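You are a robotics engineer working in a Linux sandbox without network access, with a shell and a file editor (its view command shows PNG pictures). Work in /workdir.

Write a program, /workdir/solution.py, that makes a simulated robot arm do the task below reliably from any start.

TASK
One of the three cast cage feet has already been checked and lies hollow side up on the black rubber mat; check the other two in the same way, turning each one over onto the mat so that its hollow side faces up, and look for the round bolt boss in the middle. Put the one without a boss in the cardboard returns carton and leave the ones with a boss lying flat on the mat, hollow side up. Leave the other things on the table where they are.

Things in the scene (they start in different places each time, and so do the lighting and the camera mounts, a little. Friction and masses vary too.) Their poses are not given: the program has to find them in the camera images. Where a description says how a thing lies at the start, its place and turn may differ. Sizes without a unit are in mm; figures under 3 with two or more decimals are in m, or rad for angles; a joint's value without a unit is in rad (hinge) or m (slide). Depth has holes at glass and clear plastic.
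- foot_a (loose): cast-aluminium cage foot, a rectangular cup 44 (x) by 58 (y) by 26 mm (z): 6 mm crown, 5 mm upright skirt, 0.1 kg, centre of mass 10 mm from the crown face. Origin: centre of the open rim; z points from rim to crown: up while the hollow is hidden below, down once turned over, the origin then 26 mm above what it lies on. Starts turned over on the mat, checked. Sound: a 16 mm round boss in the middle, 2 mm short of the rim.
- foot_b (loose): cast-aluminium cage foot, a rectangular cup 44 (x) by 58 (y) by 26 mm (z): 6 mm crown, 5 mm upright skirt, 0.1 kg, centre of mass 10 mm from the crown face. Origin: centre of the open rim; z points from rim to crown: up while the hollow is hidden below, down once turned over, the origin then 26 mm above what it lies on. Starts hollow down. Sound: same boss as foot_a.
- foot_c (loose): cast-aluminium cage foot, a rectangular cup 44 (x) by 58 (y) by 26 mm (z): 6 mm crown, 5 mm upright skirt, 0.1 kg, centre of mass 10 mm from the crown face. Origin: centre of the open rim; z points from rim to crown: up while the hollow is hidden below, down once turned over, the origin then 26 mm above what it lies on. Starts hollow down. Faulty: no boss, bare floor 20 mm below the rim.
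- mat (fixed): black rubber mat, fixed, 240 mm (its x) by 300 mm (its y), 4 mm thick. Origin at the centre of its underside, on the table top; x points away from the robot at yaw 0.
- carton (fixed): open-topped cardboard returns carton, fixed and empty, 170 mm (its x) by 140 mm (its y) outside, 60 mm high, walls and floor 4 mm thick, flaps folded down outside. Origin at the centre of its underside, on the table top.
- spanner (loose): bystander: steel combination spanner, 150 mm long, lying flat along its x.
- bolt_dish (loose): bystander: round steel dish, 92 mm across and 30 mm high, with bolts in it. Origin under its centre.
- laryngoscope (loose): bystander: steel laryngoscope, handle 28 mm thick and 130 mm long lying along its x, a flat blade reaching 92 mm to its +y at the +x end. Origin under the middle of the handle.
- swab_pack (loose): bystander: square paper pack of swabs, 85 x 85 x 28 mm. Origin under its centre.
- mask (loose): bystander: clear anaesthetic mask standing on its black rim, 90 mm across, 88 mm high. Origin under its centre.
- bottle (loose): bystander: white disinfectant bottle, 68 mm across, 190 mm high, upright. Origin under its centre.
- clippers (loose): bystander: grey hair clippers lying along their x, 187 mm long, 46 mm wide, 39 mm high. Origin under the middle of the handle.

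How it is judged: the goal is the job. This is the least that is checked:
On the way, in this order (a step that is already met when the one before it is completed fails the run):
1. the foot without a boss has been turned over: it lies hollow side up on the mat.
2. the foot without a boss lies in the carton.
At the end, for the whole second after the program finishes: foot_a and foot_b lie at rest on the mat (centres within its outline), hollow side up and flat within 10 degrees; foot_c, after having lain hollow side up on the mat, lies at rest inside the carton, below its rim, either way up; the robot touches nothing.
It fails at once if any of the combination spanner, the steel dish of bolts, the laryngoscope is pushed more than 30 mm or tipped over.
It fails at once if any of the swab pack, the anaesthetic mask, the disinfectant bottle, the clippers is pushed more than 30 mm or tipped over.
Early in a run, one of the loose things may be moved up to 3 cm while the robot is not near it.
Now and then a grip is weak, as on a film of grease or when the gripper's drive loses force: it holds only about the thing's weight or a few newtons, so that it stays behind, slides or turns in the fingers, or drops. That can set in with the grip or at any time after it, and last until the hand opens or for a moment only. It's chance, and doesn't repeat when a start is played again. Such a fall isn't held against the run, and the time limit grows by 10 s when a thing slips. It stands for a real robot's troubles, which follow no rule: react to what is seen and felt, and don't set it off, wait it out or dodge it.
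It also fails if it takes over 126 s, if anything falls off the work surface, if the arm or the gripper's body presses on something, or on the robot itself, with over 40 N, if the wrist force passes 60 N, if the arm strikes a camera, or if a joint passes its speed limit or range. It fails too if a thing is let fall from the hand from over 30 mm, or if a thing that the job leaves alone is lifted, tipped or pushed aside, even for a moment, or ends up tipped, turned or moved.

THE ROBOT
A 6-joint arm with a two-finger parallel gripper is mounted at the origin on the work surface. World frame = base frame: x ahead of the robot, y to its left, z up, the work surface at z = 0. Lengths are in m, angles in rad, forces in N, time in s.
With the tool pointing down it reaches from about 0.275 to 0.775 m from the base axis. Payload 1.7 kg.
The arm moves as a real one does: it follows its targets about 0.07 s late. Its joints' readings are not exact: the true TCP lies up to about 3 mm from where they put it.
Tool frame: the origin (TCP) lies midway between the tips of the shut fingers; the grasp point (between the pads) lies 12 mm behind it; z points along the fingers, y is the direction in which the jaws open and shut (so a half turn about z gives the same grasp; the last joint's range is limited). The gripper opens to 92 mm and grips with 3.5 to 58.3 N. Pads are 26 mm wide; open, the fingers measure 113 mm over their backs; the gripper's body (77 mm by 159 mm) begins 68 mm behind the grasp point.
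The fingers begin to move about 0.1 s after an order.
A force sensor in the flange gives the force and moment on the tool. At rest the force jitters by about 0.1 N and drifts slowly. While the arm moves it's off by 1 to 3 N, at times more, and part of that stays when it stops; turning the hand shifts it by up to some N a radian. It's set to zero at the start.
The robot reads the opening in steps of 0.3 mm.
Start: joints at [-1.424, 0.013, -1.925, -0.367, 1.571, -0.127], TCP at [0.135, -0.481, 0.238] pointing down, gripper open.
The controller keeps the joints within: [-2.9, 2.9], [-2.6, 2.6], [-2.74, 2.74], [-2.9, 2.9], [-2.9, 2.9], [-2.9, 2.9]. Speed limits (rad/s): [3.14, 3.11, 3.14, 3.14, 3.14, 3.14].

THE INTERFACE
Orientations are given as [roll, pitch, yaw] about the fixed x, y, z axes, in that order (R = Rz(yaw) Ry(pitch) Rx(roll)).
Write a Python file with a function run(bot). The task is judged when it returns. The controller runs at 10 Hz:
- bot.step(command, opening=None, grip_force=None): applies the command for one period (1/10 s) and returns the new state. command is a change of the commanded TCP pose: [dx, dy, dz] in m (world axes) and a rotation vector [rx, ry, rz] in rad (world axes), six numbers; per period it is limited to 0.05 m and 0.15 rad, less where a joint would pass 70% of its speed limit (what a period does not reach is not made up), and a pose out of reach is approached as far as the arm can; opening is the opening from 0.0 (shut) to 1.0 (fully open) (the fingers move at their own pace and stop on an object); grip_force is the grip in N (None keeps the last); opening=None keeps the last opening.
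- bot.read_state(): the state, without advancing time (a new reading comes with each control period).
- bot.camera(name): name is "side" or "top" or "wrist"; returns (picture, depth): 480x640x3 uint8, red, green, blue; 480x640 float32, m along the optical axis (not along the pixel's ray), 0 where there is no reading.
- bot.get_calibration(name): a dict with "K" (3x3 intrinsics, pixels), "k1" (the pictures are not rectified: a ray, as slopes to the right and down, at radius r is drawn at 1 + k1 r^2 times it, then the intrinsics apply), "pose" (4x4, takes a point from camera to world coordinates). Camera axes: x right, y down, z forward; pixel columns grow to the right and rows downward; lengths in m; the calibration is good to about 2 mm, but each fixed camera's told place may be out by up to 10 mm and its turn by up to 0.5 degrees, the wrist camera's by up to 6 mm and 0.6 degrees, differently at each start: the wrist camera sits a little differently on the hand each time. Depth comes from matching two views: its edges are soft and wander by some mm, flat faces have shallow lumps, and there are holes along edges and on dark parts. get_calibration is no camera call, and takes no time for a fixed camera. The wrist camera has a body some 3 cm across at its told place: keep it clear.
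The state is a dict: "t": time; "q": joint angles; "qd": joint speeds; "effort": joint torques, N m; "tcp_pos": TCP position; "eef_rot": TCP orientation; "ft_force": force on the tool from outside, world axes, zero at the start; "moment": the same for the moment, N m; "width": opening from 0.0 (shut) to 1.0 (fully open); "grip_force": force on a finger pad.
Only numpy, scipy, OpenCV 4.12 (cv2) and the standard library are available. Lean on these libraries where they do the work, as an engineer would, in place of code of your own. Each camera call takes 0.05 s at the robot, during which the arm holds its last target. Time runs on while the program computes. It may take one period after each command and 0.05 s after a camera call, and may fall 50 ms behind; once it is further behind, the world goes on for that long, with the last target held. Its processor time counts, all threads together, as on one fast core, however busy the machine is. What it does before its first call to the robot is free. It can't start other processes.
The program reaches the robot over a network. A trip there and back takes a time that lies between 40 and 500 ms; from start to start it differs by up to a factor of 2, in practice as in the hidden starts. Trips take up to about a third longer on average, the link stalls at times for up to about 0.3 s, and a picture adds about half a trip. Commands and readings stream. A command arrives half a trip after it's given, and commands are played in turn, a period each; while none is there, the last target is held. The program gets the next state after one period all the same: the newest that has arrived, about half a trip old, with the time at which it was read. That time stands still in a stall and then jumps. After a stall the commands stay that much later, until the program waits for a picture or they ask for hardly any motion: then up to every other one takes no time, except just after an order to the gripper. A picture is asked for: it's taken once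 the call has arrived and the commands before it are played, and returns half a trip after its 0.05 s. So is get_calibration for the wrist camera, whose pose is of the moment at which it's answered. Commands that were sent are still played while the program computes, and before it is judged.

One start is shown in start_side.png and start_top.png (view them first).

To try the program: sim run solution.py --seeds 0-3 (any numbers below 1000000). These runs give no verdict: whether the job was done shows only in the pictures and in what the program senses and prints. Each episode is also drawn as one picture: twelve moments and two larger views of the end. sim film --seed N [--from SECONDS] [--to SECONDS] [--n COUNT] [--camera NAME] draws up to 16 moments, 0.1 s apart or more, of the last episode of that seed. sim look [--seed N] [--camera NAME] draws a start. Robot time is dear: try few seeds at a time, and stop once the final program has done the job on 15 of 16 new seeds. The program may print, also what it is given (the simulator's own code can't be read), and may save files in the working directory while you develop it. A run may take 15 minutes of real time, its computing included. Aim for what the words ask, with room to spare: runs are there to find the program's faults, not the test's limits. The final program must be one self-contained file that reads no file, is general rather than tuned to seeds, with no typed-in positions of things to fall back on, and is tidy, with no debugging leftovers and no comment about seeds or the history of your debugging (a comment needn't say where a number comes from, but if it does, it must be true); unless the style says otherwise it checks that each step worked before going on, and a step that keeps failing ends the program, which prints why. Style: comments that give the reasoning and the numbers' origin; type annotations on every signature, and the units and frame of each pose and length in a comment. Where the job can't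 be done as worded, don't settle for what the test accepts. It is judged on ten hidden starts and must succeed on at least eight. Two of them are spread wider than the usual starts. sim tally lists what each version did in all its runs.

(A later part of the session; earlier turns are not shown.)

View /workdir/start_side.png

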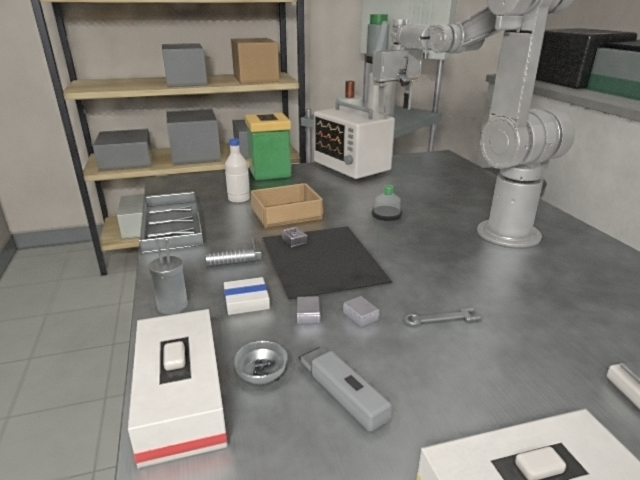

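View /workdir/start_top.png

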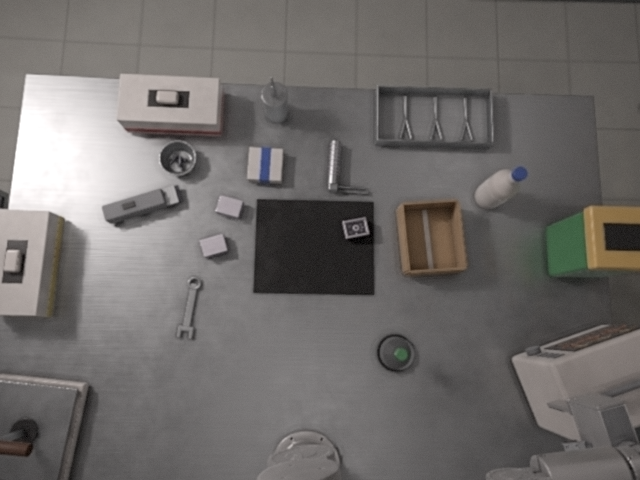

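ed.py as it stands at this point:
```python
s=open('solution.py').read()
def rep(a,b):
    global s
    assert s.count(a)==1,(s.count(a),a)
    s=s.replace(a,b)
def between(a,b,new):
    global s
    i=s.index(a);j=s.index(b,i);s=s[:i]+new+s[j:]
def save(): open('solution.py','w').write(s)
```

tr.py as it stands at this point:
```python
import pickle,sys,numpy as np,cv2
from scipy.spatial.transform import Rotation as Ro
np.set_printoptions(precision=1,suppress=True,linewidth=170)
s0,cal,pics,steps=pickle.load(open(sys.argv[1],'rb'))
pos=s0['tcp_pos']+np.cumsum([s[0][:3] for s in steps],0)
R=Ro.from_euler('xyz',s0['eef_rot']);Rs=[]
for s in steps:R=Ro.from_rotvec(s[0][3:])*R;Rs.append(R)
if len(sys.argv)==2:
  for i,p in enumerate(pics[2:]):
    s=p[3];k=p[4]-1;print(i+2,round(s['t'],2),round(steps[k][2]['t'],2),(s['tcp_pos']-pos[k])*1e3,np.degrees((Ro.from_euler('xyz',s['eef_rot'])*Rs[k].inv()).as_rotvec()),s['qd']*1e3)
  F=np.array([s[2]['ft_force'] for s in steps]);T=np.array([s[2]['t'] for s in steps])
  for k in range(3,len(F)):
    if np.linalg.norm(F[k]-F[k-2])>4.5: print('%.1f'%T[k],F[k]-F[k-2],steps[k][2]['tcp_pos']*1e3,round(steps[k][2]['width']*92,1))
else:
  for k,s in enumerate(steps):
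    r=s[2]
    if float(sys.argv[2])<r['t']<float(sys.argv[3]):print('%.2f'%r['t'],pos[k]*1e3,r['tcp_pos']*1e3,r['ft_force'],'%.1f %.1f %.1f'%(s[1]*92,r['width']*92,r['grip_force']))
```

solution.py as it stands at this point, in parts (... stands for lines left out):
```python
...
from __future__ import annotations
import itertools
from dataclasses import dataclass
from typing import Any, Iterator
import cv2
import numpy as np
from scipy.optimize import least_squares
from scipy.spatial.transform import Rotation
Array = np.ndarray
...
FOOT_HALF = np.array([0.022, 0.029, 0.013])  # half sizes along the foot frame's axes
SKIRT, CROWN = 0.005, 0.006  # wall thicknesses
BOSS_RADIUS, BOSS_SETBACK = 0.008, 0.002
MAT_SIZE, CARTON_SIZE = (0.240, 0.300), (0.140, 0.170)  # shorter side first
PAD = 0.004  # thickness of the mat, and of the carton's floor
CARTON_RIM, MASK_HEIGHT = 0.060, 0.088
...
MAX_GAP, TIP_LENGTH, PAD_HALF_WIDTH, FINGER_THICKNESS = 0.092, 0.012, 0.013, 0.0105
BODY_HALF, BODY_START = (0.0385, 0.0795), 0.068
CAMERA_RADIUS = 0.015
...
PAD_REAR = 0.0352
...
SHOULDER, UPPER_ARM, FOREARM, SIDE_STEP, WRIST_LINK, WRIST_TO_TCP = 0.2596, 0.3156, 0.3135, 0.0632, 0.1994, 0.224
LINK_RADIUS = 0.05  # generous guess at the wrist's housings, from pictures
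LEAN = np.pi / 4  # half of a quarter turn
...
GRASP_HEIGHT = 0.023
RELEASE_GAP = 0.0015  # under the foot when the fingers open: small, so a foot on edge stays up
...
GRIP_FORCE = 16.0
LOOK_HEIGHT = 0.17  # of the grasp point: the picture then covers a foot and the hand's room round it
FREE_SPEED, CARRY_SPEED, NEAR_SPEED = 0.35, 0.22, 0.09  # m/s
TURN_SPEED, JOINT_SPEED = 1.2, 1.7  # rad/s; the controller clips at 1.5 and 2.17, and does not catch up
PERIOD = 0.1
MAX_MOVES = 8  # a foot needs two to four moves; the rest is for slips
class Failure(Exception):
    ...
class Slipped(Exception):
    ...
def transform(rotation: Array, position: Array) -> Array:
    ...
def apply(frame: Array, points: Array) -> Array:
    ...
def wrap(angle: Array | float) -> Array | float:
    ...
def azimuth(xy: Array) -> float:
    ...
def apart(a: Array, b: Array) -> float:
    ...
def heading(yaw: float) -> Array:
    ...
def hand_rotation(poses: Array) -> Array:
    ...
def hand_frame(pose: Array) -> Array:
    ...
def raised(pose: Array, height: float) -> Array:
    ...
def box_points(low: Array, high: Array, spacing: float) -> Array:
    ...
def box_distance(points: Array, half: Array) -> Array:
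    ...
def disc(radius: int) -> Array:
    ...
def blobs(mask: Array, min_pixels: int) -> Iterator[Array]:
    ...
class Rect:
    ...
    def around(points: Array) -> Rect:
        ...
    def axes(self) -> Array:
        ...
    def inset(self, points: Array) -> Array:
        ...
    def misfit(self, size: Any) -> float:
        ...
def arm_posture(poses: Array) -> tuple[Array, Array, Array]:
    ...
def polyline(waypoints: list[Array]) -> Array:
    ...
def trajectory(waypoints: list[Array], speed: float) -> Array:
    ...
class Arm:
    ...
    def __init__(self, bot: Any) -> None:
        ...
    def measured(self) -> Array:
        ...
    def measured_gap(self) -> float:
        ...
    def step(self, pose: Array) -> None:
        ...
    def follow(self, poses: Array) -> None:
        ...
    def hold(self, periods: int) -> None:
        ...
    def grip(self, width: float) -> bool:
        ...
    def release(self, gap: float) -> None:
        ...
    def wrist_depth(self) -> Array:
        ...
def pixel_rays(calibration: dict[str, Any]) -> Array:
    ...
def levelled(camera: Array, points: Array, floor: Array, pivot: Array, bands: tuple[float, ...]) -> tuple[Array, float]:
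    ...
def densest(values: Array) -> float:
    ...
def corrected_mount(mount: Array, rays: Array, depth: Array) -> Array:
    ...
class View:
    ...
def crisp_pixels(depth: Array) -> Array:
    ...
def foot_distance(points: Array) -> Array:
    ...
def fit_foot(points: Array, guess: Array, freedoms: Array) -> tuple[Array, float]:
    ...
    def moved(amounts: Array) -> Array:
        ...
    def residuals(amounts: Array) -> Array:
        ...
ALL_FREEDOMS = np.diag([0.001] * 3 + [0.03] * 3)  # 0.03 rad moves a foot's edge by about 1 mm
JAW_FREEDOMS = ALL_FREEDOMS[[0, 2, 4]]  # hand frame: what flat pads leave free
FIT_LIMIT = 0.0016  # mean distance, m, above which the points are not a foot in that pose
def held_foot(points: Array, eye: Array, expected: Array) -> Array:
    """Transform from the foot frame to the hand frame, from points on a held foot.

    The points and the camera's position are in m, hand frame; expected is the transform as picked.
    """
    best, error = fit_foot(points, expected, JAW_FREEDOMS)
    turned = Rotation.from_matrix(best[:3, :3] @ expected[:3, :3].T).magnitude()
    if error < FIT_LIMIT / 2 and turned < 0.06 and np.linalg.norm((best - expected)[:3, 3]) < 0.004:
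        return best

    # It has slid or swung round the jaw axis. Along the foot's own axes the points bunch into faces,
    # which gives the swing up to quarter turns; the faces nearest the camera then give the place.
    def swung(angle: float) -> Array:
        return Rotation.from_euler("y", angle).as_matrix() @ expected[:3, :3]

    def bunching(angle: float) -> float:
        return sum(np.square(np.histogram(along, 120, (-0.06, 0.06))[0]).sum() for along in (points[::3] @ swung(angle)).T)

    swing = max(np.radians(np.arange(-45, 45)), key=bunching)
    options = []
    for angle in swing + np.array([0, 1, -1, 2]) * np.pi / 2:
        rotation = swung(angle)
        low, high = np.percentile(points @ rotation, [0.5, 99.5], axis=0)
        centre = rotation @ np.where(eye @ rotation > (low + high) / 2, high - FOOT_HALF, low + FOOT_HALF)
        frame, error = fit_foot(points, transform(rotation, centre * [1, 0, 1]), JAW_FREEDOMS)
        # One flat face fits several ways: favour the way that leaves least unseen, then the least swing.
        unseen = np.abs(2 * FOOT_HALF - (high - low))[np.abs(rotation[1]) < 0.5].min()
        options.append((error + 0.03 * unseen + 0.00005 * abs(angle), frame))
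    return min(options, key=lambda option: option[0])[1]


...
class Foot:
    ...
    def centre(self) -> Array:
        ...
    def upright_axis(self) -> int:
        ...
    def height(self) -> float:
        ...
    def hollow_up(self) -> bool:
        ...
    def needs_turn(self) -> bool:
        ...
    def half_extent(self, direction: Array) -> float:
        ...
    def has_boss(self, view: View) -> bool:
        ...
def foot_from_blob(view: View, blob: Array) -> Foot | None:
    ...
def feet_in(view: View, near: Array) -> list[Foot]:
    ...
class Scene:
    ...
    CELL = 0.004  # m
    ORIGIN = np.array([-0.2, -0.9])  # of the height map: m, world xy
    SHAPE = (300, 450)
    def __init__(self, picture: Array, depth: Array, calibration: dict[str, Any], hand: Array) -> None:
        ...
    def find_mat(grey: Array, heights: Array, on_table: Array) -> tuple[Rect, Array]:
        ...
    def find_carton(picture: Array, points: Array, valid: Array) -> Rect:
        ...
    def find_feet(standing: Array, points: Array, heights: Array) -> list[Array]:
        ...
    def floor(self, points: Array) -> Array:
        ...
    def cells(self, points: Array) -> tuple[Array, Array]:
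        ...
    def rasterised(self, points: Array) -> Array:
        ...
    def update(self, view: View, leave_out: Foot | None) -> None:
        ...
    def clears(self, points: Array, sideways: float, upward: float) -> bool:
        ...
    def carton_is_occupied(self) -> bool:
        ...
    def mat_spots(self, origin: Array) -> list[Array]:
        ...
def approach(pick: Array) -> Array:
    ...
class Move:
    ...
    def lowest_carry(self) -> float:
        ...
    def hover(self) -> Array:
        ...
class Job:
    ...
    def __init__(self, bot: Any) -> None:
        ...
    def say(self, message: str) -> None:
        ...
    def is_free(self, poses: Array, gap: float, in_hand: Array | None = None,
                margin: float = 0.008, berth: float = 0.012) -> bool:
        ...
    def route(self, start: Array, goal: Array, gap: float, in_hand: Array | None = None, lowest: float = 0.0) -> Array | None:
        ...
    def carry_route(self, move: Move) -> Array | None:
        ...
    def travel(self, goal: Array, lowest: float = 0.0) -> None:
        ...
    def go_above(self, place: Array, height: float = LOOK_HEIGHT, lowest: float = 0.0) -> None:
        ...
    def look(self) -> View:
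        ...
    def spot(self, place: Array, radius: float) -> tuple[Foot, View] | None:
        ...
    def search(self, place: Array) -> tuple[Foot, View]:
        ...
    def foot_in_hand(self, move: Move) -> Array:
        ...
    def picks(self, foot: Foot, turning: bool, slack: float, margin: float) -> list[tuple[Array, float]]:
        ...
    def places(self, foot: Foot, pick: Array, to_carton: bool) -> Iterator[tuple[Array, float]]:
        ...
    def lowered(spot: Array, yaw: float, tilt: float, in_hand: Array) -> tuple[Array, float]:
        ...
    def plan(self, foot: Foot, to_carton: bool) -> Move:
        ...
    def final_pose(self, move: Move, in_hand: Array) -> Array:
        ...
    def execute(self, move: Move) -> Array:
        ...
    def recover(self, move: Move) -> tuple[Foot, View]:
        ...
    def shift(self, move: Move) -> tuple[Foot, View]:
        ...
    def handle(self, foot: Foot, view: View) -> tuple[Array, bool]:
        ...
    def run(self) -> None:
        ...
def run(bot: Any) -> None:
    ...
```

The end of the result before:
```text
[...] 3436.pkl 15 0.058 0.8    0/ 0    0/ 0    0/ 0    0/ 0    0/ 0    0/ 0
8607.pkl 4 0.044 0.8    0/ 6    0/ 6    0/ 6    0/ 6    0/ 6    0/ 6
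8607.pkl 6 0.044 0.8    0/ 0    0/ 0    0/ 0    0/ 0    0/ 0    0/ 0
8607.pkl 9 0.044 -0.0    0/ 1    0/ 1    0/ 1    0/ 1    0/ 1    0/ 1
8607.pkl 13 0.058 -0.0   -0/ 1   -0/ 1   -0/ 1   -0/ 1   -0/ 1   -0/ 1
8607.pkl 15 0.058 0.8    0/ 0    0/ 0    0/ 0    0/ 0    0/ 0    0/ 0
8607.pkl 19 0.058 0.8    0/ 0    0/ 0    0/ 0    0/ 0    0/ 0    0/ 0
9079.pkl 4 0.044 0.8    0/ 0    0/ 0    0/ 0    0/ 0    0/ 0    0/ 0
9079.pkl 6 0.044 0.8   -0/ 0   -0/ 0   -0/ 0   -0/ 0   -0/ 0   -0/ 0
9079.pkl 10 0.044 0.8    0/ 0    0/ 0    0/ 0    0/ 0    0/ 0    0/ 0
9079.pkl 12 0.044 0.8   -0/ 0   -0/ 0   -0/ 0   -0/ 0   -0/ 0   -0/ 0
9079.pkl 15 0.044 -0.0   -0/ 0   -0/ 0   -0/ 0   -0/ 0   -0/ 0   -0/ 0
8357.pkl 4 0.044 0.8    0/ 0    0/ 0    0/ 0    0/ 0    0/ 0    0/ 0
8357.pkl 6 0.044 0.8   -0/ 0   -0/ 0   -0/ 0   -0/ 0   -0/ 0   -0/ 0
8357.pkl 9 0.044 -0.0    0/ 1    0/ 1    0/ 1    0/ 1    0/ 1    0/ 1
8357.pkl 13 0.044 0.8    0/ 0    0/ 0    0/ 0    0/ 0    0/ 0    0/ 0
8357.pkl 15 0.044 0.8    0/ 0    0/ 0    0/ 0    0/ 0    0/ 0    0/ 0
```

```bash
cd /workdir; python3 - <<'E'
from ed import *
between('''    best, error = fit_foot(points, expected''','''    def swung''','''    # It may have slid or swung round the jaw axis. Along the foot's own axes the points bunch into
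    # faces, which gives the swing up to quarter turns; the outermost points then give the place.
''')
rep('''        centre = rotation @ np.where(eye @ rotation > (low + high) / 2, high - FOOT_HALF, low + FOOT_HALF)
''','''        # Trust the end that faces the camera or, if neither does, the one the gripper's body cannot hide.
        viewpoint = eye @ rotation
        trust_high = (viewpoint > high) | ((viewpoint > low) & (rotation[0] > 0))
        centre = rotation @ np.where(trust_high, high - FOOT_HALF, low + FOOT_HALF)
''')
save()
E
python3 t2.py | grep pkl | awk '{print $5 $6 $7 $8}' | sort | uniq -c
cat > inj.txt <<'E'

_step=Rec.step
def _inj(s,c,o=None,g=None):
    if not hasattr(s,'plan'):
        r=np.random.default_rng(int(abs(s.cal['top']['pose'][0,3])*1e7)); s.plan={int(k):int(r.integers(10,34)) for k in r.choice(6,2,replace=False)}; s.n=-1; s.k=0; s.last=1; print('inject',s.plan)
    if o==0 and s.last>0: s.n+=1; s.k=0
    s.last=o; s.k+=1
    if o==0 and s.n in s.plan and 0<=s.k-s.plan[s.n]<2:
        st=s.b.read_state()
        if s.k==s.plan[s.n]: s.w=st['width']+.05; print('   INJECT at %.1f'%st['t'],st['tcp_pos'])
        o=s.w
    return _step(s,c,o,g)
Rec.step=_inj
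E
cat solution.py wrap.txt inj.txt > devi.py; sim run devi.py --seeds 7-10 | cut -c1-150
```

```text
     23 -0/0-0/0
     13 0/00/0
seed 7: ran (64.33 s, 2.28 s of it while the program computed)
  peaks (forces smoothed over 0.04 s; joint_speed as a share of its limit): {'wrist_N': 2.28, 'joint_speed': 0.47}
  printed:
    inject {2: 25, 4: 18}
        4.7 spot d=[35.6961  8.9467] c=[0.4905 0.1422 0.0129] crown=[-0.    0.01  1.  ] h=0.026 herr=-0.9
        4.7 plan pick=[ 0.4905  0.1422  0.0229  1.1469 -0.7854] place=[ 0.5231 -0.0481  0.0345  1.4601  0.7854] w=0.044 gap=0.068
        7.1 spot d=[0.9239 1.9757] c=[0.4914 0.1441 0.0129] crown=[-0.    0.01  1.  ] h=0.026 herr=-0.3
        7.1 plan pick=[ 0.4914  0.1441  0.0229  1.1599 -0.7854] place=[ 0.5231 -0.0481  0.0346  1.4601  0.7854] w=0.044 gap=0.068
       11.4 foot_in_hand d=[3.0894 0.     3.1243] ang=2.4 F=16.0
       15.3 spot d=[-0.9649  2.8488] c=[ 0.521  -0.0552  0.033 ] crown=[ 0.1  1.  -0. ] h=0.058 herr=-1.1
       15.3 plan pick=[ 0.52   -0.065   0.033   1.4713 -0.7854] place=[ 0.522  -0.058   0.0285  1.4601  0.7854] w=0.044 gap=0.068
       19.6 foot_in_hand d=[1.1189 0.     0.0747] ang=-0.5 F=15.9
       22.5 spot d=[0.0848 1.0701] c=[ 0.5221 -0.0569  0.0171] crown=[-0.  0. -1.] h=0.026 herr=-1.1
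     22.5 s: hollow side up on the mat, boss present
       25.0 spot d=[ 9.5177 -0.2221] c=[0.5842 0.4047 0.013 ] crown=[0.   0.01 1.  ] h=0.026 herr=-1.3
       25.0 plan pick=[ 0.5842  0.4047  0.023   2.0852 -0.7854] place=[ 0.5053 -0.1686  0.0346  1.23    0.7854] w=0.044 gap=0.068
       27.1 spot d=[1.4259 1.0781] c=[0.5856 0.4058 0.0129] crown=[-0.  0.  1.] h=0.026 herr=1.1
       27.1 plan pick=[ 0.5856  0.4058  0.0229  2.0613 -0.7854] place=[ 0.5053 -0.1686  0.0345  1.23    0.7854] w=0.044 gap=0.068
       INJECT at 30.6 [0.5496 0.1646 0.0724]
     31.3 s: the fingers closed on nothing; looking for the foot
       33.4 spot d=[ 7.1217 21.8442] c=[0.5378 0.0349 0.0191] crown=[ 0.01 -0.06  1.  ] h=0.026 herr=-0.7
       33.4 plan pick=[ 0.5378  0.0349  0.0291  1.5617 -0.7854] place=[ 0.5053 -0.1686  0.0352  1.23    0.7854] w=0.044 gap=0.068
       35.5 spot d=[-3.8156  1.7288] c=[0.534  0.0366 0.0197] crown=[ 0.02 -0.06  1.  ] h=0.026 herr=-0.8
       35.5 plan pick=[ 0.534   0.0366  0.0297  1.5192 -0.7854] place=[ 0.5053 -0.1686  0.0352  1.23    0.7854] w=0.044 gap=0.068
       39.7 foot_in_hand d=[-2.2178  0.      2.7086] ang=-10.5 F=16.0
       43.4 spot d=[-0.3601  3.5565] c=[ 0.5016 -0.1744  0.0329] crown=[ 0.35  0.94 -0.  ] h=0.058 herr=-0.6
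       43.4 plan pick=[ 0.4982 -0.1838  0.0329  1.2183 -0.7854] place=[ 0.502  -0.178   0.0285  1.23    0.7854] w=0.044 gap=0.068
       INJECT at 46.2 [ 0.4998 -0.179   0.0727]
     47.0 s: the fingers closed on nothing; looking for the foot
       49.4 spot d=[ 7.1721 23.7332] c=[ 0.5088 -0.1545  0.0171] crown=[-0.01 -0.02 -1.  ] h=0.026 herr=-1.0
     49.4 s: hollow side up on the mat, no boss
       49.4 plan pick=[ 0.5088 -0.1545  0.0271  1.4178  0.    ] place=[ 0.3923 -0.4398  0.0292  1.6565  0.    ] w=0.044 gap=0.068
       51.0 spot d=[ 0.0214 -1.9921] c=[ 0.5088 -0.1565  0.017 ] crown=[ 0.01  0.   -1.  ] h=0.026 herr=-1.0
       51.0 plan pick=[ 0.5088 -0.1565  0.027   1.4209  0.    ] place=[ 0.3923 -0.4398  0.0287  1.6565  0.    ] w=0.044 gap=0.068
       55.8 foot_in_hand d=[-0.475   0.     -0.3084] ang=-0.6 F=16.0
       58.6 spot d=[0.814  0.0217] c=[ 0.3932 -0.4398  0.017 ] crown=[-0.  0. -1.] h=0.026 herr=-1.4
     58.6 s: the faulty foot is in the carton
       61.0 spot d=[ 0.741  -0.1219] c=[ 0.5228 -0.0571  0.0171] crown=[ 0. -0. -1.] h=0.026 herr=-1.3
       62.8 spot d=[7.6792 1.3343] c=[ 0.5997 -0.2273  0.0171] crown=[-0.01  0.   -1.  ] h=0.026 herr=-0.7
     62.8 s: done
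    d/r2851983.pkl
seed 8: ran (59.48 s, 1.92 s of it while the program computed)
  peaks (forces smoothed over 0.04 s; joint_speed as a share of its limit): {'wrist_N': 28.25, 'joint_speed': 0.52}
  printed:
    inject {3: 31, 4: 20}
        5.5 spot d=[-2.4624  3.5003] c=[0.4921 0.2222 0.0129] crown=[-0.  0.  1.] h=0.026 herr=-0.3
        5.5 plan pick=[ 0.4921  0.2222  0.0229 -1.9165 -0.7854] place=[ 0.5016 -0.028   0.0345 -1.6066  0.7854] w=0.044 gap=0.068
        9.2 spot d=[ 1.9759 -1.6575] c=[0.4941 0.2206 0.0129] crown=[-0. -0.  1.] h=0.026 herr=-0.7
        9.2 plan pick=[ 0.4941  0.2206  0.0229 -1.9039 -0.7854] place=[ 0.5016 -0.028   0.0346 -1.6066  0.7854] w=0.044 gap=0.068
       13.8 foot_in_hand d=[-0.7063 -0.     -0.2672] ang=-0.2 F=16.0
       17.8 spot d=[-0.9081 -3.5584] c=[ 0.5011 -0.0216  0.0326] crown=[-0.04 -1.   -0.01] h=0.058 herr=-0.2
       17.8 plan pick=[ 0.5015 -0.012   0.0326 -1.6119 -0.7854] place=[ 0.502  -0.018   0.0285 -1.6066  0.7854] w=0.044 gap=0.068
       22.4 foot_in_hand d=[-0.3586  0.     -0.0248] ang=-0.1 F=16.0
       25.6 spot d=[-2.2229 -0.8578] c=[ 0.4998 -0.0189  0.0171] crown=[-0.01  0.   -1.  ] h=0.026 herr=-0.6
     25.6 s: hollow side up on the mat, boss present
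       27.9 spot d=[13.322   7.0737] c=[0.3783 0.3277 0.0129] crown=[-0.01  0.    1.  ] h=0.026 herr=-0.5
       27.9 plan pick=[ 0.3783  0.3277  0.0229 -1.2735  0.    ] place=[ 0.402  -0.018   0.0288 -1.6155  0.    ] w=0.044 gap=0.068
       29.8 spot d=[ 1.9123 -1.8157] c=[0.3802 0.3259 0.013 ] crown=[0. 0. 1.] h=0.026 herr=-0.6
       29.8 plan pick=[ 0.3802  0.3259  0.023  -1.3172 -0.7854] place=[ 0.4016 -0.028   0.0345 -1.6155  0.7854] w=0.044 gap=0.068
       35.5 foot_in_hand d=[1.0683 0.     1.4996] ang=-0.7 F=15.8
       39.5 spot d=[-0.2241 -3.1594] c=[ 0.4018 -0.0212  0.0327] crown=[-0.05 -1.   -0.  ] h=0.058 herr=-0.4
       39.5 plan pick=[ 0.4023 -0.0113  0.0327 -1.6222 -0.7854] place=[ 0.402  -0.018   0.0285 -1.6155  0.7854] w=0.044 gap=0.068
       INJECT at 43.6 [ 0.4032 -0.0113  0.0608]
       44.2 foot_in_hand d=[-0.2744  0.     -0.2284] ang=-0.5 F=0.0
       47.4 spot d=[0.6139 1.3854] c=[ 0.4026 -0.0166  0.017 ] crown=[-0.01  0.   -1.  ] h=0.026 herr=-0.5
     47.4 s: hollow side up on the mat, no boss
       47.4 plan pick=[ 0.4026 -0.0166  0.027  -1.6643  0.    ] place=[ 0.524  -0.4955  0.0288  1.5636  0.    ] w=0.044 gap=0.068
       48.9 spot d=[ 1.8595 -1.6117] c=[ 0.4045 -0.0182  0.017 ] crown=[ 0.01 -0.   -1.  ] h=0.026 herr=-0.4
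       48.9 plan pick=[ 0.4045 -0.0182  0.027  -1.6048  0.    ] place=[ 0.524  -0.4955  0.0287  1.5636  0.    ] w=0.044 gap=0.068
       INJECT at 51.9 [ 0.4234 -0.0886  0.0967]
     52.6 s: the fingers closed on nothing; looking for the foot
       54.8 spot None
       56.2 spot None
       57.9 spot d=[ 3.4183 28.4589] c=[ 0.4625 -0.2034  0.0312] crown=[ 0.98 -0.03  0.19] h=0.058 herr=0.8
    Stopped: there is no room to move the foot at [ 0.462 -0.203]
    d/r3233490.pkl
seed 9: ran (35.71 s, 0.98 s of it while the program computed)
  peaks (forces smoothed over 0.04 s; joint_speed as a share of its limit): {'wrist_N': 2.2, 'joint_speed': 0.5}
  printed:
    inject {2: 19, 4: 18}
        5.5 spot d=[-24.746   15.9832] c=[0.3516 0.3037 0.013 ] crown=[0. 0. 1.] h=0.026 herr=-1.3
        5.5 plan pick=[ 0.3516  0.3037  0.023   2.1979 -0.7854] place=[0.5416 0.032  0.0345 1.6114 0.7854] w=0.044 gap=0.068
        8.4 spot d=[-0.8074  1.7516] c=[0.3508 0.3054 0.0132] crown=[-0.01  0.    1.  ] h=0.026 herr=0.4
        8.4 plan pick=[ 0.3508  0.3054  0.0232  2.1922 -0.7854] place=[0.5416 0.032  0.0346 1.6114 0.7854] w=0.044 gap=0.068
       12.9 foot_in_hand d=[0.2316 0.     2.5878] ang=0.7 F=16.0
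       16.9 spot d=[-1.1558  2.4691] c=[0.5408 0.0245 0.033 ] crown=[-0.06  1.   -0.  ] h=0.058 herr=-1.1
       16.9 plan pick=[ 0.5414  0.0146  0.033   1.6306 -0.7854] place=[0.542  0.022  0.0285 1.6114 0.7854] w=0.044 gap=0.068
       21.2 foot_in_hand d=[0.944  0.     0.0307] ang=0.1 F=16.0
       24.2 spot d=[0.9727 1.4236] c=[0.543  0.0234 0.0172] crown=[ 0. -0. -1.] h=0.026 herr=-1.5
     24.2 s: hollow side up on the mat, no boss
       24.2 plan pick=[0.543  0.0234 0.0272 1.6363 0.    ] place=[ 0.4918 -0.4667  0.0287  1.6874  0.    ] w=0.044 gap=0.068
       25.6 spot d=[-0.5465  0.749 ] c=[0.5424 0.0242 0.017 ] crown=[ 0. -0. -1.] h=0.026 herr=-1.4
       25.6 plan pick=[0.5424 0.0242 0.027  1.6364 0.    ] place=[ 0.4918 -0.4667  0.0285  1.6874  0.    ] w=0.044 gap=0.068
       INJECT at 28.4 [ 0.5371 -0.0449  0.0941]
     29.2 s: the fingers closed on nothing; looking for the foot
       31.2 spot None
       32.5 spot None
       34.2 spot d=[  47.9205 -189.7318] c=[ 0.5669 -0.4061  0.0296] crown=[0.83 0.56 0.02] h=0.058 herr=-0.2
    Stopped: there is no room to move the foot at [ 0.567 -0.406]
    d/r3043828.pkl
seed 10: ran (64.83 s, 2.43 s of it while the program computed)
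  peaks (forces smoothed over 0.04 s; joint_speed as a share of its limit): {'wrist_N': 2.8, 'joint_speed': 0.5}
  printed:
    inject {4: 11, 1: 27}
        5.3 spot d=[-17.2578  13.8778] c=[0.524  0.2133 0.013 ] crown=[-0.  0.  1.] h=0.026 herr=-1.0
        5.3 plan pick=[ 0.524   0.2133  0.023   1.7245 -0.7854] place=[ 0.5231 -0.0481  0.0345  1.4601  0.7854] w=0.044 gap=0.068
        8.1 spot d=[0.293  1.9993] c=[0.5243 0.2153 0.013 ] crown=[-0.    0.01  1.  ] h=0.026 herr=0.9
        8.1 plan pick=[ 0.5243  0.2153  0.023   1.8012 -0.7854] place=[ 0.5231 -0.0481  0.0347  1.4601  0.7854] w=0.044 gap=0.068
       12.5 foot_in_hand d=[0.7916 0.     0.1804] ang=0.7 F=16.0
       16.5 spot d=[-0.4001  2.6941] c=[ 0.5216 -0.0553  0.0329] crown=[ 0.1   0.99 -0.01] h=0.058 herr=-0.5
       16.5 plan pick=[ 0.5206 -0.0651  0.0329  1.4698 -0.7854] place=[ 0.522  -0.058   0.0285  1.4601  0.7854] w=0.044 gap=0.068
       INJECT at 20.1 [ 0.5221 -0.0653  0.0728]
       20.8 foot_in_hand d=[15.9054 -0.     14.7784] ang=0.6 F=1.6
     21.0 s: the fingers closed on nothing; looking for the foot
       23.6 spot d=[ 1.1106 -0.3816] c=[ 0.5238 -0.0584  0.0175] crown=[-0.   -0.01 -1.  ] h=0.026 herr=0.4
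     23.6 s: hollow side up on the mat, boss present
       26.1 spot d=[-1.3121  0.1191] c=[0.4791 0.3352 0.0131] crown=[0.01 0.   1.  ] h=0.026 herr=-0.1
       26.1 plan pick=[ 0.4791  0.3352  0.0231  2.0313 -0.7854] place=[ 0.4229 -0.028   0.0345  1.481   0.7854] w=0.044 gap=0.068
       28.2 spot d=[-1.673  2.081] c=[0.4774 0.3373 0.013 ] crown=[-0.    0.01  1.  ] h=0.026 herr=0.7
       28.2 plan pick=[ 0.4774  0.3373  0.023   2.0016 -0.7854] place=[ 0.4229 -0.028   0.0347  1.481   0.7854] w=0.044 gap=0.068
       33.0 foot_in_hand d=[1.2995 0.     0.4021] ang=0.4 F=16.0
       36.9 spot d=[-0.166   2.3727] c=[ 0.4218 -0.0356  0.0327] crown=[ 0.09  1.   -0.01] h=0.058 herr=-0.5
       36.9 plan pick=[ 0.421  -0.0452  0.0327  1.4837 -0.7854] place=[ 0.422  -0.038   0.0285  1.781   0.7854] w=0.044 gap=0.068
       41.3 foot_in_hand d=[-0.1457  0.     -0.0871] ang=0.1 F=16.0
       44.3 spot d=[-3.1537  0.6933] c=[ 0.4188 -0.0373  0.0171] crown=[-0.01  0.   -1.  ] h=0.026 herr=-0.6
     44.3 s: hollow side up on the mat, no boss
       44.3 plan pick=[ 0.4188 -0.0373  0.0271  1.802   0.    ] place=[ 0.4624 -0.4012  0.0287  1.6451  0.    ] w=0.044 gap=0.068
       45.7 spot d=[ 1.2302 -0.314 ] c=[ 0.4201 -0.0376  0.017 ] crown=[ 0.   -0.01 -1.  ] h=0.026 herr=-0.6
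       45.7 plan pick=[ 0.4201 -0.0376  0.027   1.7771  0.    ] place=[ 0.4624 -0.4012  0.0287  1.6451  0.    ] w=0.044 gap=0.068
       INJECT at 47.7 [ 0.42   -0.0379  0.0263]
     48.4 s: the fingers closed on nothing; looking for the foot
       50.2 spot d=[ 2.3102 49.2735] c=[ 0.4334 -0.0705  0.0171] crown=[ 0.02  0.   -1.  ] h=0.026 herr=-0.2
       50.2 plan pick=[ 0.4334 -0.0705  0.0271  1.9394  0.    ] place=[ 0.4624 -0.4012  0.029   1.6451  0.    ] w=0.044 gap=0.068
       52.0 spot d=[-1.1027 -3.2226] c=[ 0.4323 -0.0738  0.0171] crown=[ 0.01 -0.   -1.  ] h=0.026 herr=-0.4
       52.0 plan pick=[ 0.4323 -0.0738  0.0271  1.884   0.    ] place=[ 0.4624 -0.4012  0.0288  1.6451  0.    ] w=0.044 gap=0.068
       56.8 foot_in_hand d=[-0.2198  0.      0.1602] ang=-0.3 F=15.9
       59.3 spot d=[-0.6536 -0.0813] c=[ 0.4617 -0.4013  0.017 ] crown=[-0.01  0.   -1.  ] h=0.026 herr=-0.8
     59.3 s: the faulty foot is in the carton
       61.6 spot d=[-2.5295  2.4095] c=[ 0.5213 -0.056   0.0172] crown=[-0.01  0.   -1.  ] h=0.026 herr=-1.1
       63.2 spot d=[0.2925 5.7571] c=[ 0.4653 -0.2047  0.0172] crown=[-0.  0. -1.] h=0.026 herr=-0.1
     63.2 s: done
    d/r3285945.pkl
seed 7 drawn, picture: /workdir/pics/film_42_7.png
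seed 8 drawn, picture: /workdir/pics/film_42_8.png
seed 9 drawn, picture: /workdir/pics/film_42_9.png
seed 10 drawn, picture: /workdir/pics/film_42_10.png
4 run
```

View /workdir/pics/film_42_8.png

View /workdir/pics/film_42_9.png

```bash
cd /workdir; python3 tr.py d/r3233490.pkl | tail -12; python3 tr.py d/r3233490.pkl 43 45.8; python3 tr.py d/r3285945.pkl 19.9 22;  python3 tr.py d/r3285945.pkl 47.5 49
```

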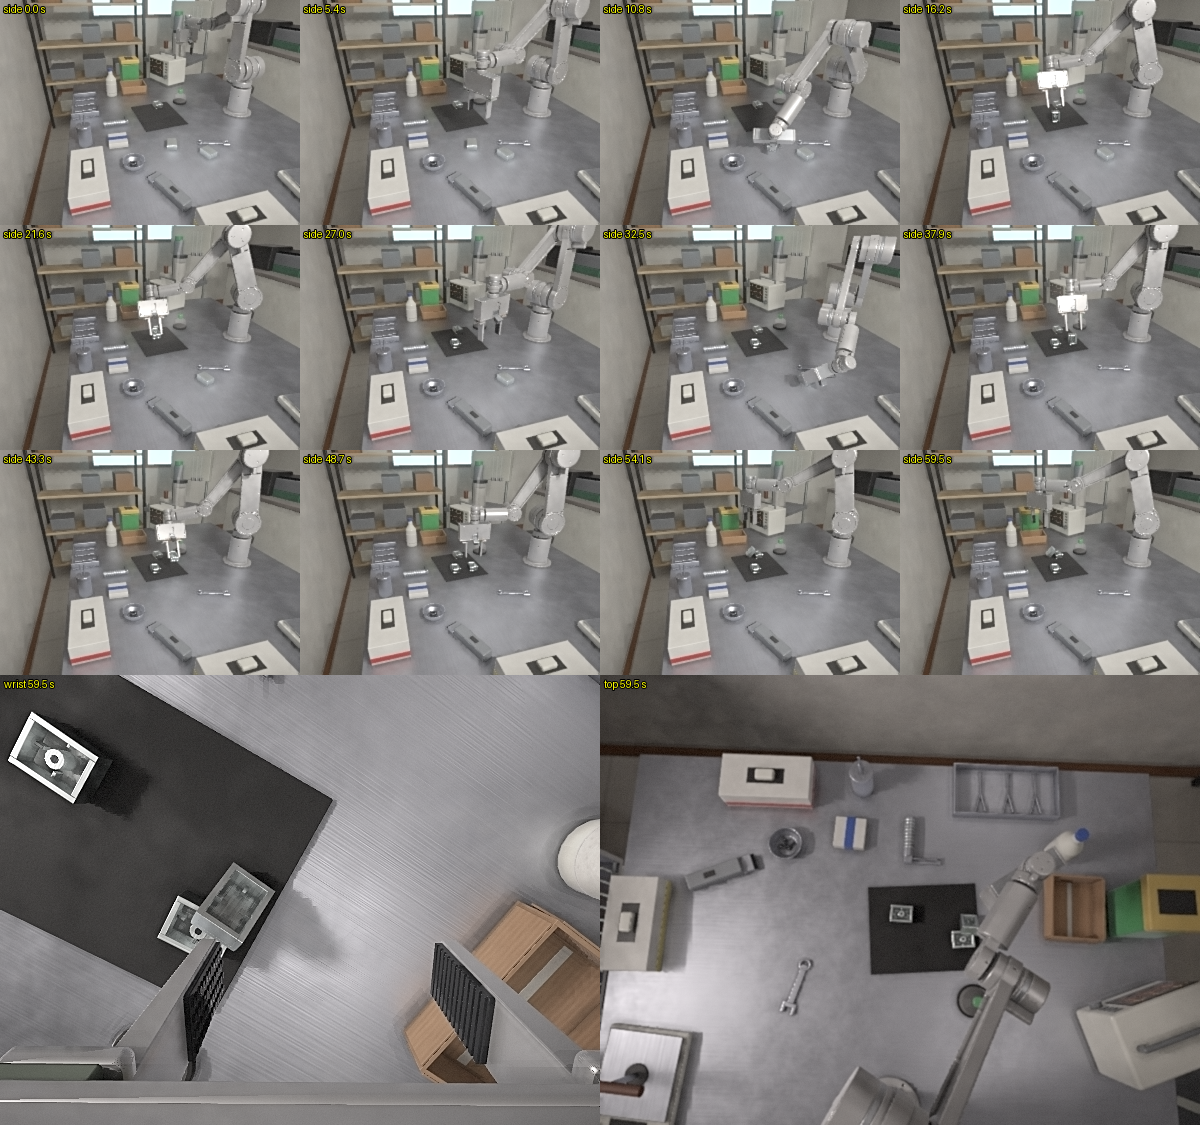

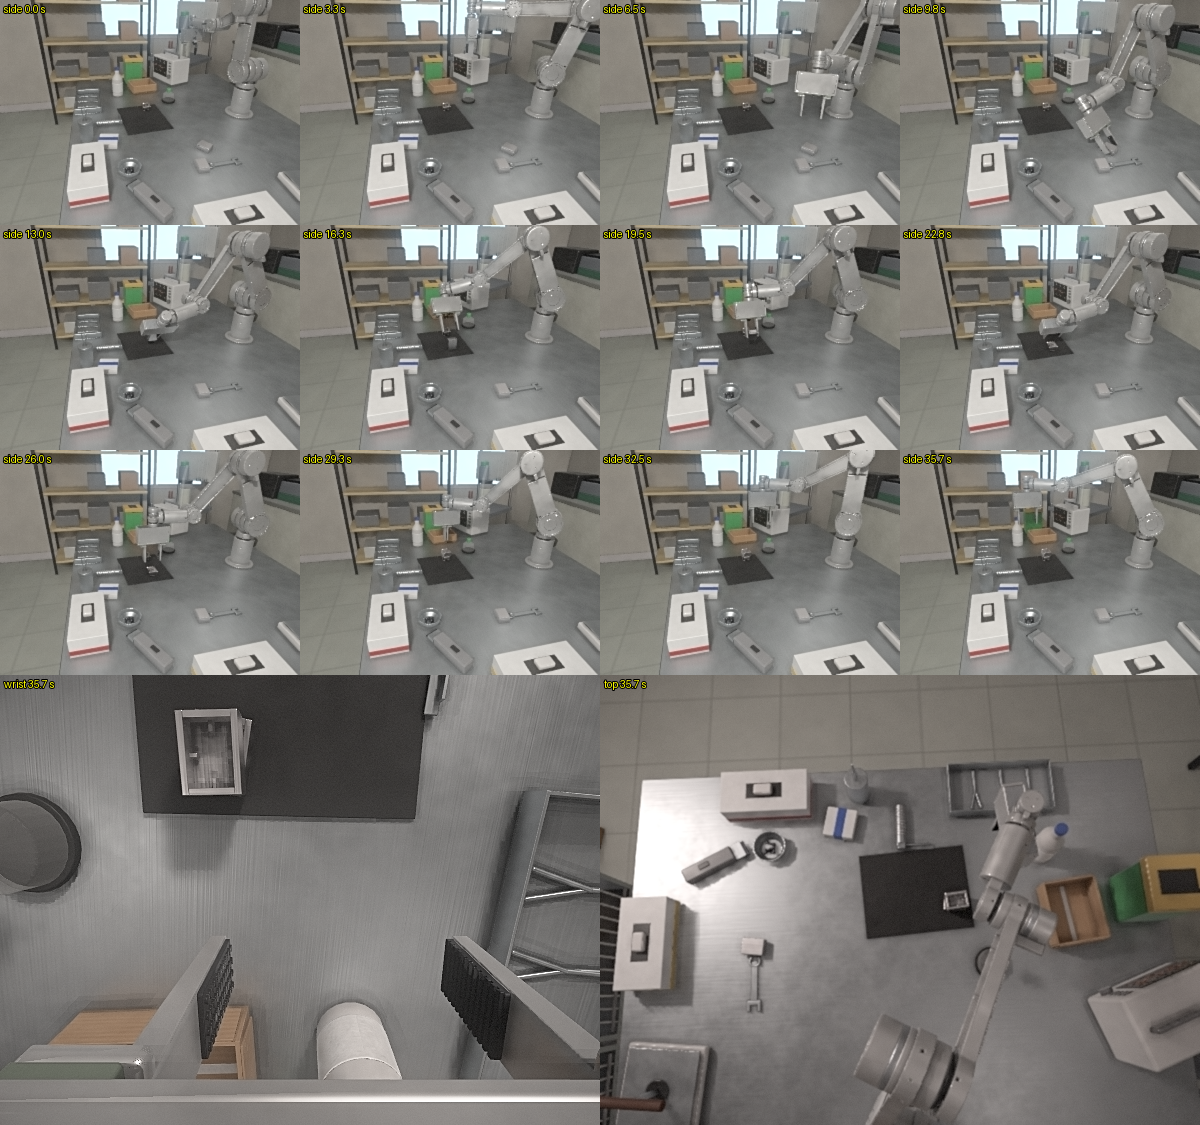

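```text
13 47.44 46.87 [-0.2 -0.1  0.3] [-0.1  0.1  0. ] [ 1.   1.6  1.   1.1  1.3 -0.9]
14 48.85 48.38 [ 0.3 -0.8  0.4] [-0.1  0.  -0.1] [ -1.5 -10.1  -6.   -0.9   0.9  -1.6]
15 54.76 54.22 [ 0.3 -0.8  1.6] [-0.  -0.2 -0. ] [ 4.3  8.8  0.3 -3.6 -1.2  1.7]
16 56.2 55.75 [0.1 0.2 0.2] [ 0.  -0.1  0. ] [-7.2  1.4  0.3  4.9  0.3  0.9]
17 57.88 57.44 [ 0.  -0.8  0.3] [ 0.  -0.1 -0.1] [ 5.7 -8.2 -1.9  0.9  1.  -3.5]
2.5 [ 3.5  3.4 -0.7] [ 174.4 -398.2  330.3] 92.0
2.7 [-1.5 -4.4  0.7] [ 186.7 -375.7  328.4] 92.0
44.9 [-15.8  -6.1  24.5] [403.8 -11.2  32.4] 43.4
45.0 [-14.9  -6.2  23.7] [403.8 -11.4  29.1] 43.9
45.2 [ 5.5  0.4 -2.7] [404.3 -12.2  21.9] 43.9
45.5 [  9.8   6.3 -22.9] [403.6 -12.1  20.1] 51.4
45.6 [ 11.    5.8 -22.6] [402.9 -11.5  19.5] 66.3
43.04 [402.4  -9.6  63.6] [400.3 -12.7  72.7] [-1.5  0.5 -3.6] 0.0 43.9 16.0
43.17 [402.4  -9.5  51. ] [400.9 -10.2  73.8] [-2.1  2.3 -2.5] 0.0 43.9 16.0
43.27 [402.4  -9.5  41.1] [400.8  -9.7  75.2] [-1.4  1.9 -4. ] 0.0 43.9 16.0
43.35 [402.4  -9.5  37.6] [402.  -10.6  76.4] [-0.8  0.8 -4.1] 0.0 43.9 16.0
43.48 [402.4  -9.5  37.6] [403.7 -11.5  71.4] [-0.6 -0.2 -4.7] 0.0 43.9 16.0
43.58 [402.4  -9.5  37.6] [403.2 -11.3  60.8] [-1.4  0.9 -5.3] 0.0 43.9 16.0
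43.66 [402.4  -9.5  37.6] [401.9 -10.4  49.6] [-2.3  1.1 -4.9] 48.5 43.9 16.0
44.38 [402.4  -9.5  36.5] [402.6  -9.9  38.6] [-1.2  1.6 -3.9] 48.5 48.6 0.0
44.46 [402.4  -9.5  33.4] [402.5  -9.9  38.4] [-1.8  1.4 -4.1] 0.0 48.6 0.0
44.58 [402.4  -9.5  28.3] [402.3  -9.8  38.2] [-1.3  1.1 -3.9] 0.0 48.6 0.0
44.68 [402.4  -9.5  23.1] [402.7 -10.   37.8] [-0.8  1.3 -3.3] 0.0 48.6 0.0
44.79 [402.4  -9.5  20. ] [403.7 -10.6  35.8] [-1.4  1.  -3.2] 0.0 45.6 0.0
44.88 [402.4  -9.5  19. ] [403.8 -11.2  32.4] [-16.6  -4.7  21.2] 0.0 43.4 16.1
44.98 [402.4  -9.5  19. ] [403.8 -11.4  29.1] [-16.2  -5.2  20.5] 0.0 43.9 16.1
45.07 [402.4  -9.5  19. ] [404.1 -11.9  25.9] [-14.1  -4.1  19.6] 68.0 43.9 16.1
45.18 [402.4  -9.5  19. ] [404.3 -12.2  21.9] [-10.8  -4.8  17.8] 68.0 43.9 16.0
45.24 [402.4  -9.5  19. ] [404.3 -12.2  21. ] [-11.8  -4.8  18.3] 68.0 43.9 16.0
45.38 [402.4  -9.5  24.4] [404.3 -12.3  20.7] [-12.3  -4.5  19.1] 68.0 43.9 16.0
45.48 [402.4  -9.5  40.8] [403.6 -12.1  20.1] [-2.   1.6 -4.6] 68.0 51.4 0.0
45.59 [402.4  -9.5  68.1] [402.9 -11.5  19.5] [-1.3  1.3 -3.4] 68.0 66.3 0.0
45.67 [402.4  -8.9  95.8] [402.6 -10.9  19.4] [-1.2  1.3 -4.2] 68.0 67.7 0.0
45.77 [402.5  -7.1 113.1] [400.2  -9.1  22.3] [-1.   1.  -4.7] 68.0 67.9 0.0
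19.97 [521.1 -66.4  51.2] [521.1 -65.4  77.9] [ 4.2 -3.6  0.3] 0.0 43.9 15.9
20.04 [521.1 -66.4  41.3] [521.4 -65.6  77.1] [ 4.  -3.6 -0.1] 0.0 43.9 15.9
20.12 [521.1 -66.4  37.8] [522.1 -65.3  72.8] [ 4.7 -2.5  0.4] 0.0 43.9 15.9
20.27 [521.1 -66.4  37.8] [521.  -65.4  55.3] [ 5.2 -2.1 -0.6] 48.5 43.9 15.9
20.36 [521.1 -66.4  37.8] [520.1 -65.8  44.4] [ 5.7 -3.3 -1. ] 48.5 43.9 15.9
20.44 [521.1 -66.4  37.8] [519.8 -66.1  39.1] [ 4.  -3.4 -0. ] 0.0 43.9 15.9
21.01 [521.  -66.6  38.4] [521.8 -66.5  39.5] [ 4.4 -3.3  1.2] 0.0 1.1 0.0
21.10 [521.  -66.6  41.7] [521.6 -66.5  39.1] [ 4.2 -3.3  1.5] 0.0 0.6 0.0
21.23 [521.  -66.6  51.7] [521.6 -66.5  38.9] [ 4.7 -3.5  1.3] 0.0 0.6 0.0
21.32 [521.  -66.6  65. ] [521.5 -66.5  38.8] [ 4.8 -3.2  1.6] 0.0 0.6 0.0
21.38 [521.  -66.6  75. ] [520.9 -66.5  39.3] [ 4.2 -3.4  1.1] 0.0 0.6 0.0
21.52 [521.  -66.6  78.4] [520.9 -66.5  48.9] [ 5.6 -3.1 -0.1] 0.0 0.6 0.0
21.62 [521.  -66.6  83.7] [521.7 -66.5  63.4] [ 4.1 -2.4  1.1] 92.0 0.6 0.0
21.72 [521.  -66.6  99.7] [522.6 -66.4  75.9] [ 5.6 -2.9  1. ] 92.0 0.6 0.0
21.82 [521.  -66.6 126.4] [522.5 -66.4  81. ] [ 4.7 -3.2  0.8] 92.0 0.6 0.0
21.93 [521.  -66.7 157.5] [520.4 -66.5  84. ] [ 4.3 -3.8  0.3] 92.0 9.4 0.0
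47.61 [420.3 -39.2  67.7] [420.  -37.9  16.8] [ 5.  -1.5 -1.7] 0.0 43.9 16.0
47.73 [421.  -45.9  82.8] [420.  -37.9  26.3] [ 4.6 -1.5 -1.5] 0.0 43.9 16.0
47.82 [422.7 -59.8  90.6] [419.9 -37.9  41.2] [ 4.4 -1.  -1.7] 48.5 43.9 16.0
47.89 [424.9 -79.5  92.7] [419.5 -38.4  56.4] [ 4.7 -2.1 -1.4] 48.5 43.9 16.0
48.02 [ 427.5 -101.1   92.7] [421.9 -45.   82.6] [ 3.8 -1.1 -0.1] 0.0 43.9 16.0
48.03 [ 430.  -122.8   92.7] [422.1 -45.7  83.8] [ 3.8 -0.4 -0.3] 0.0 43.9 16.0
48.20 [ 432.5 -144.5   92.7] [426.1 -71.3  96.6] [ 4.5 -1.2  1. ] 0.0 48.1 0.0
48.30 [ 435.  -166.2   92.7] [428.6 -92.5  98.1] [ 5.3 -1.8 -0.3] 0.0 47.5 0.0
48.42 [ 437.6 -187.9   92.7] [ 431.2 -119.8   97.2] [ 4.8 -0.8 -0.2] 0.0 21.8 0.0
48.52 [ 437.6 -187.9   96. ] [ 433.6 -141.6   97. ] [ 5.5 -1.   0.6] 0.0 3.3 0.0
48.60 [ 437.6 -187.9  106. ] [ 435.4 -157.9   97.1] [ 5.  -0.9  0.1] 0.0 0.6 0.0
48.73 [ 437.6 -187.9  119.3] [ 438.6 -184.6   97.3] [ 5.1 -3.8 -0.9] 0.0 0.6 0.0
48.83 [ 437.6 -187.9  129.3] [ 438.4 -190.1   97.4] [ 4.9 -1.7 -0.8] 0.0 0.6 0.0
48.92 [ 437.6 -187.9  132.7] [ 435.3 -188.2  101.4] [ 4.4 -1.5 -0.7] 0.0 0.6 0.0
```

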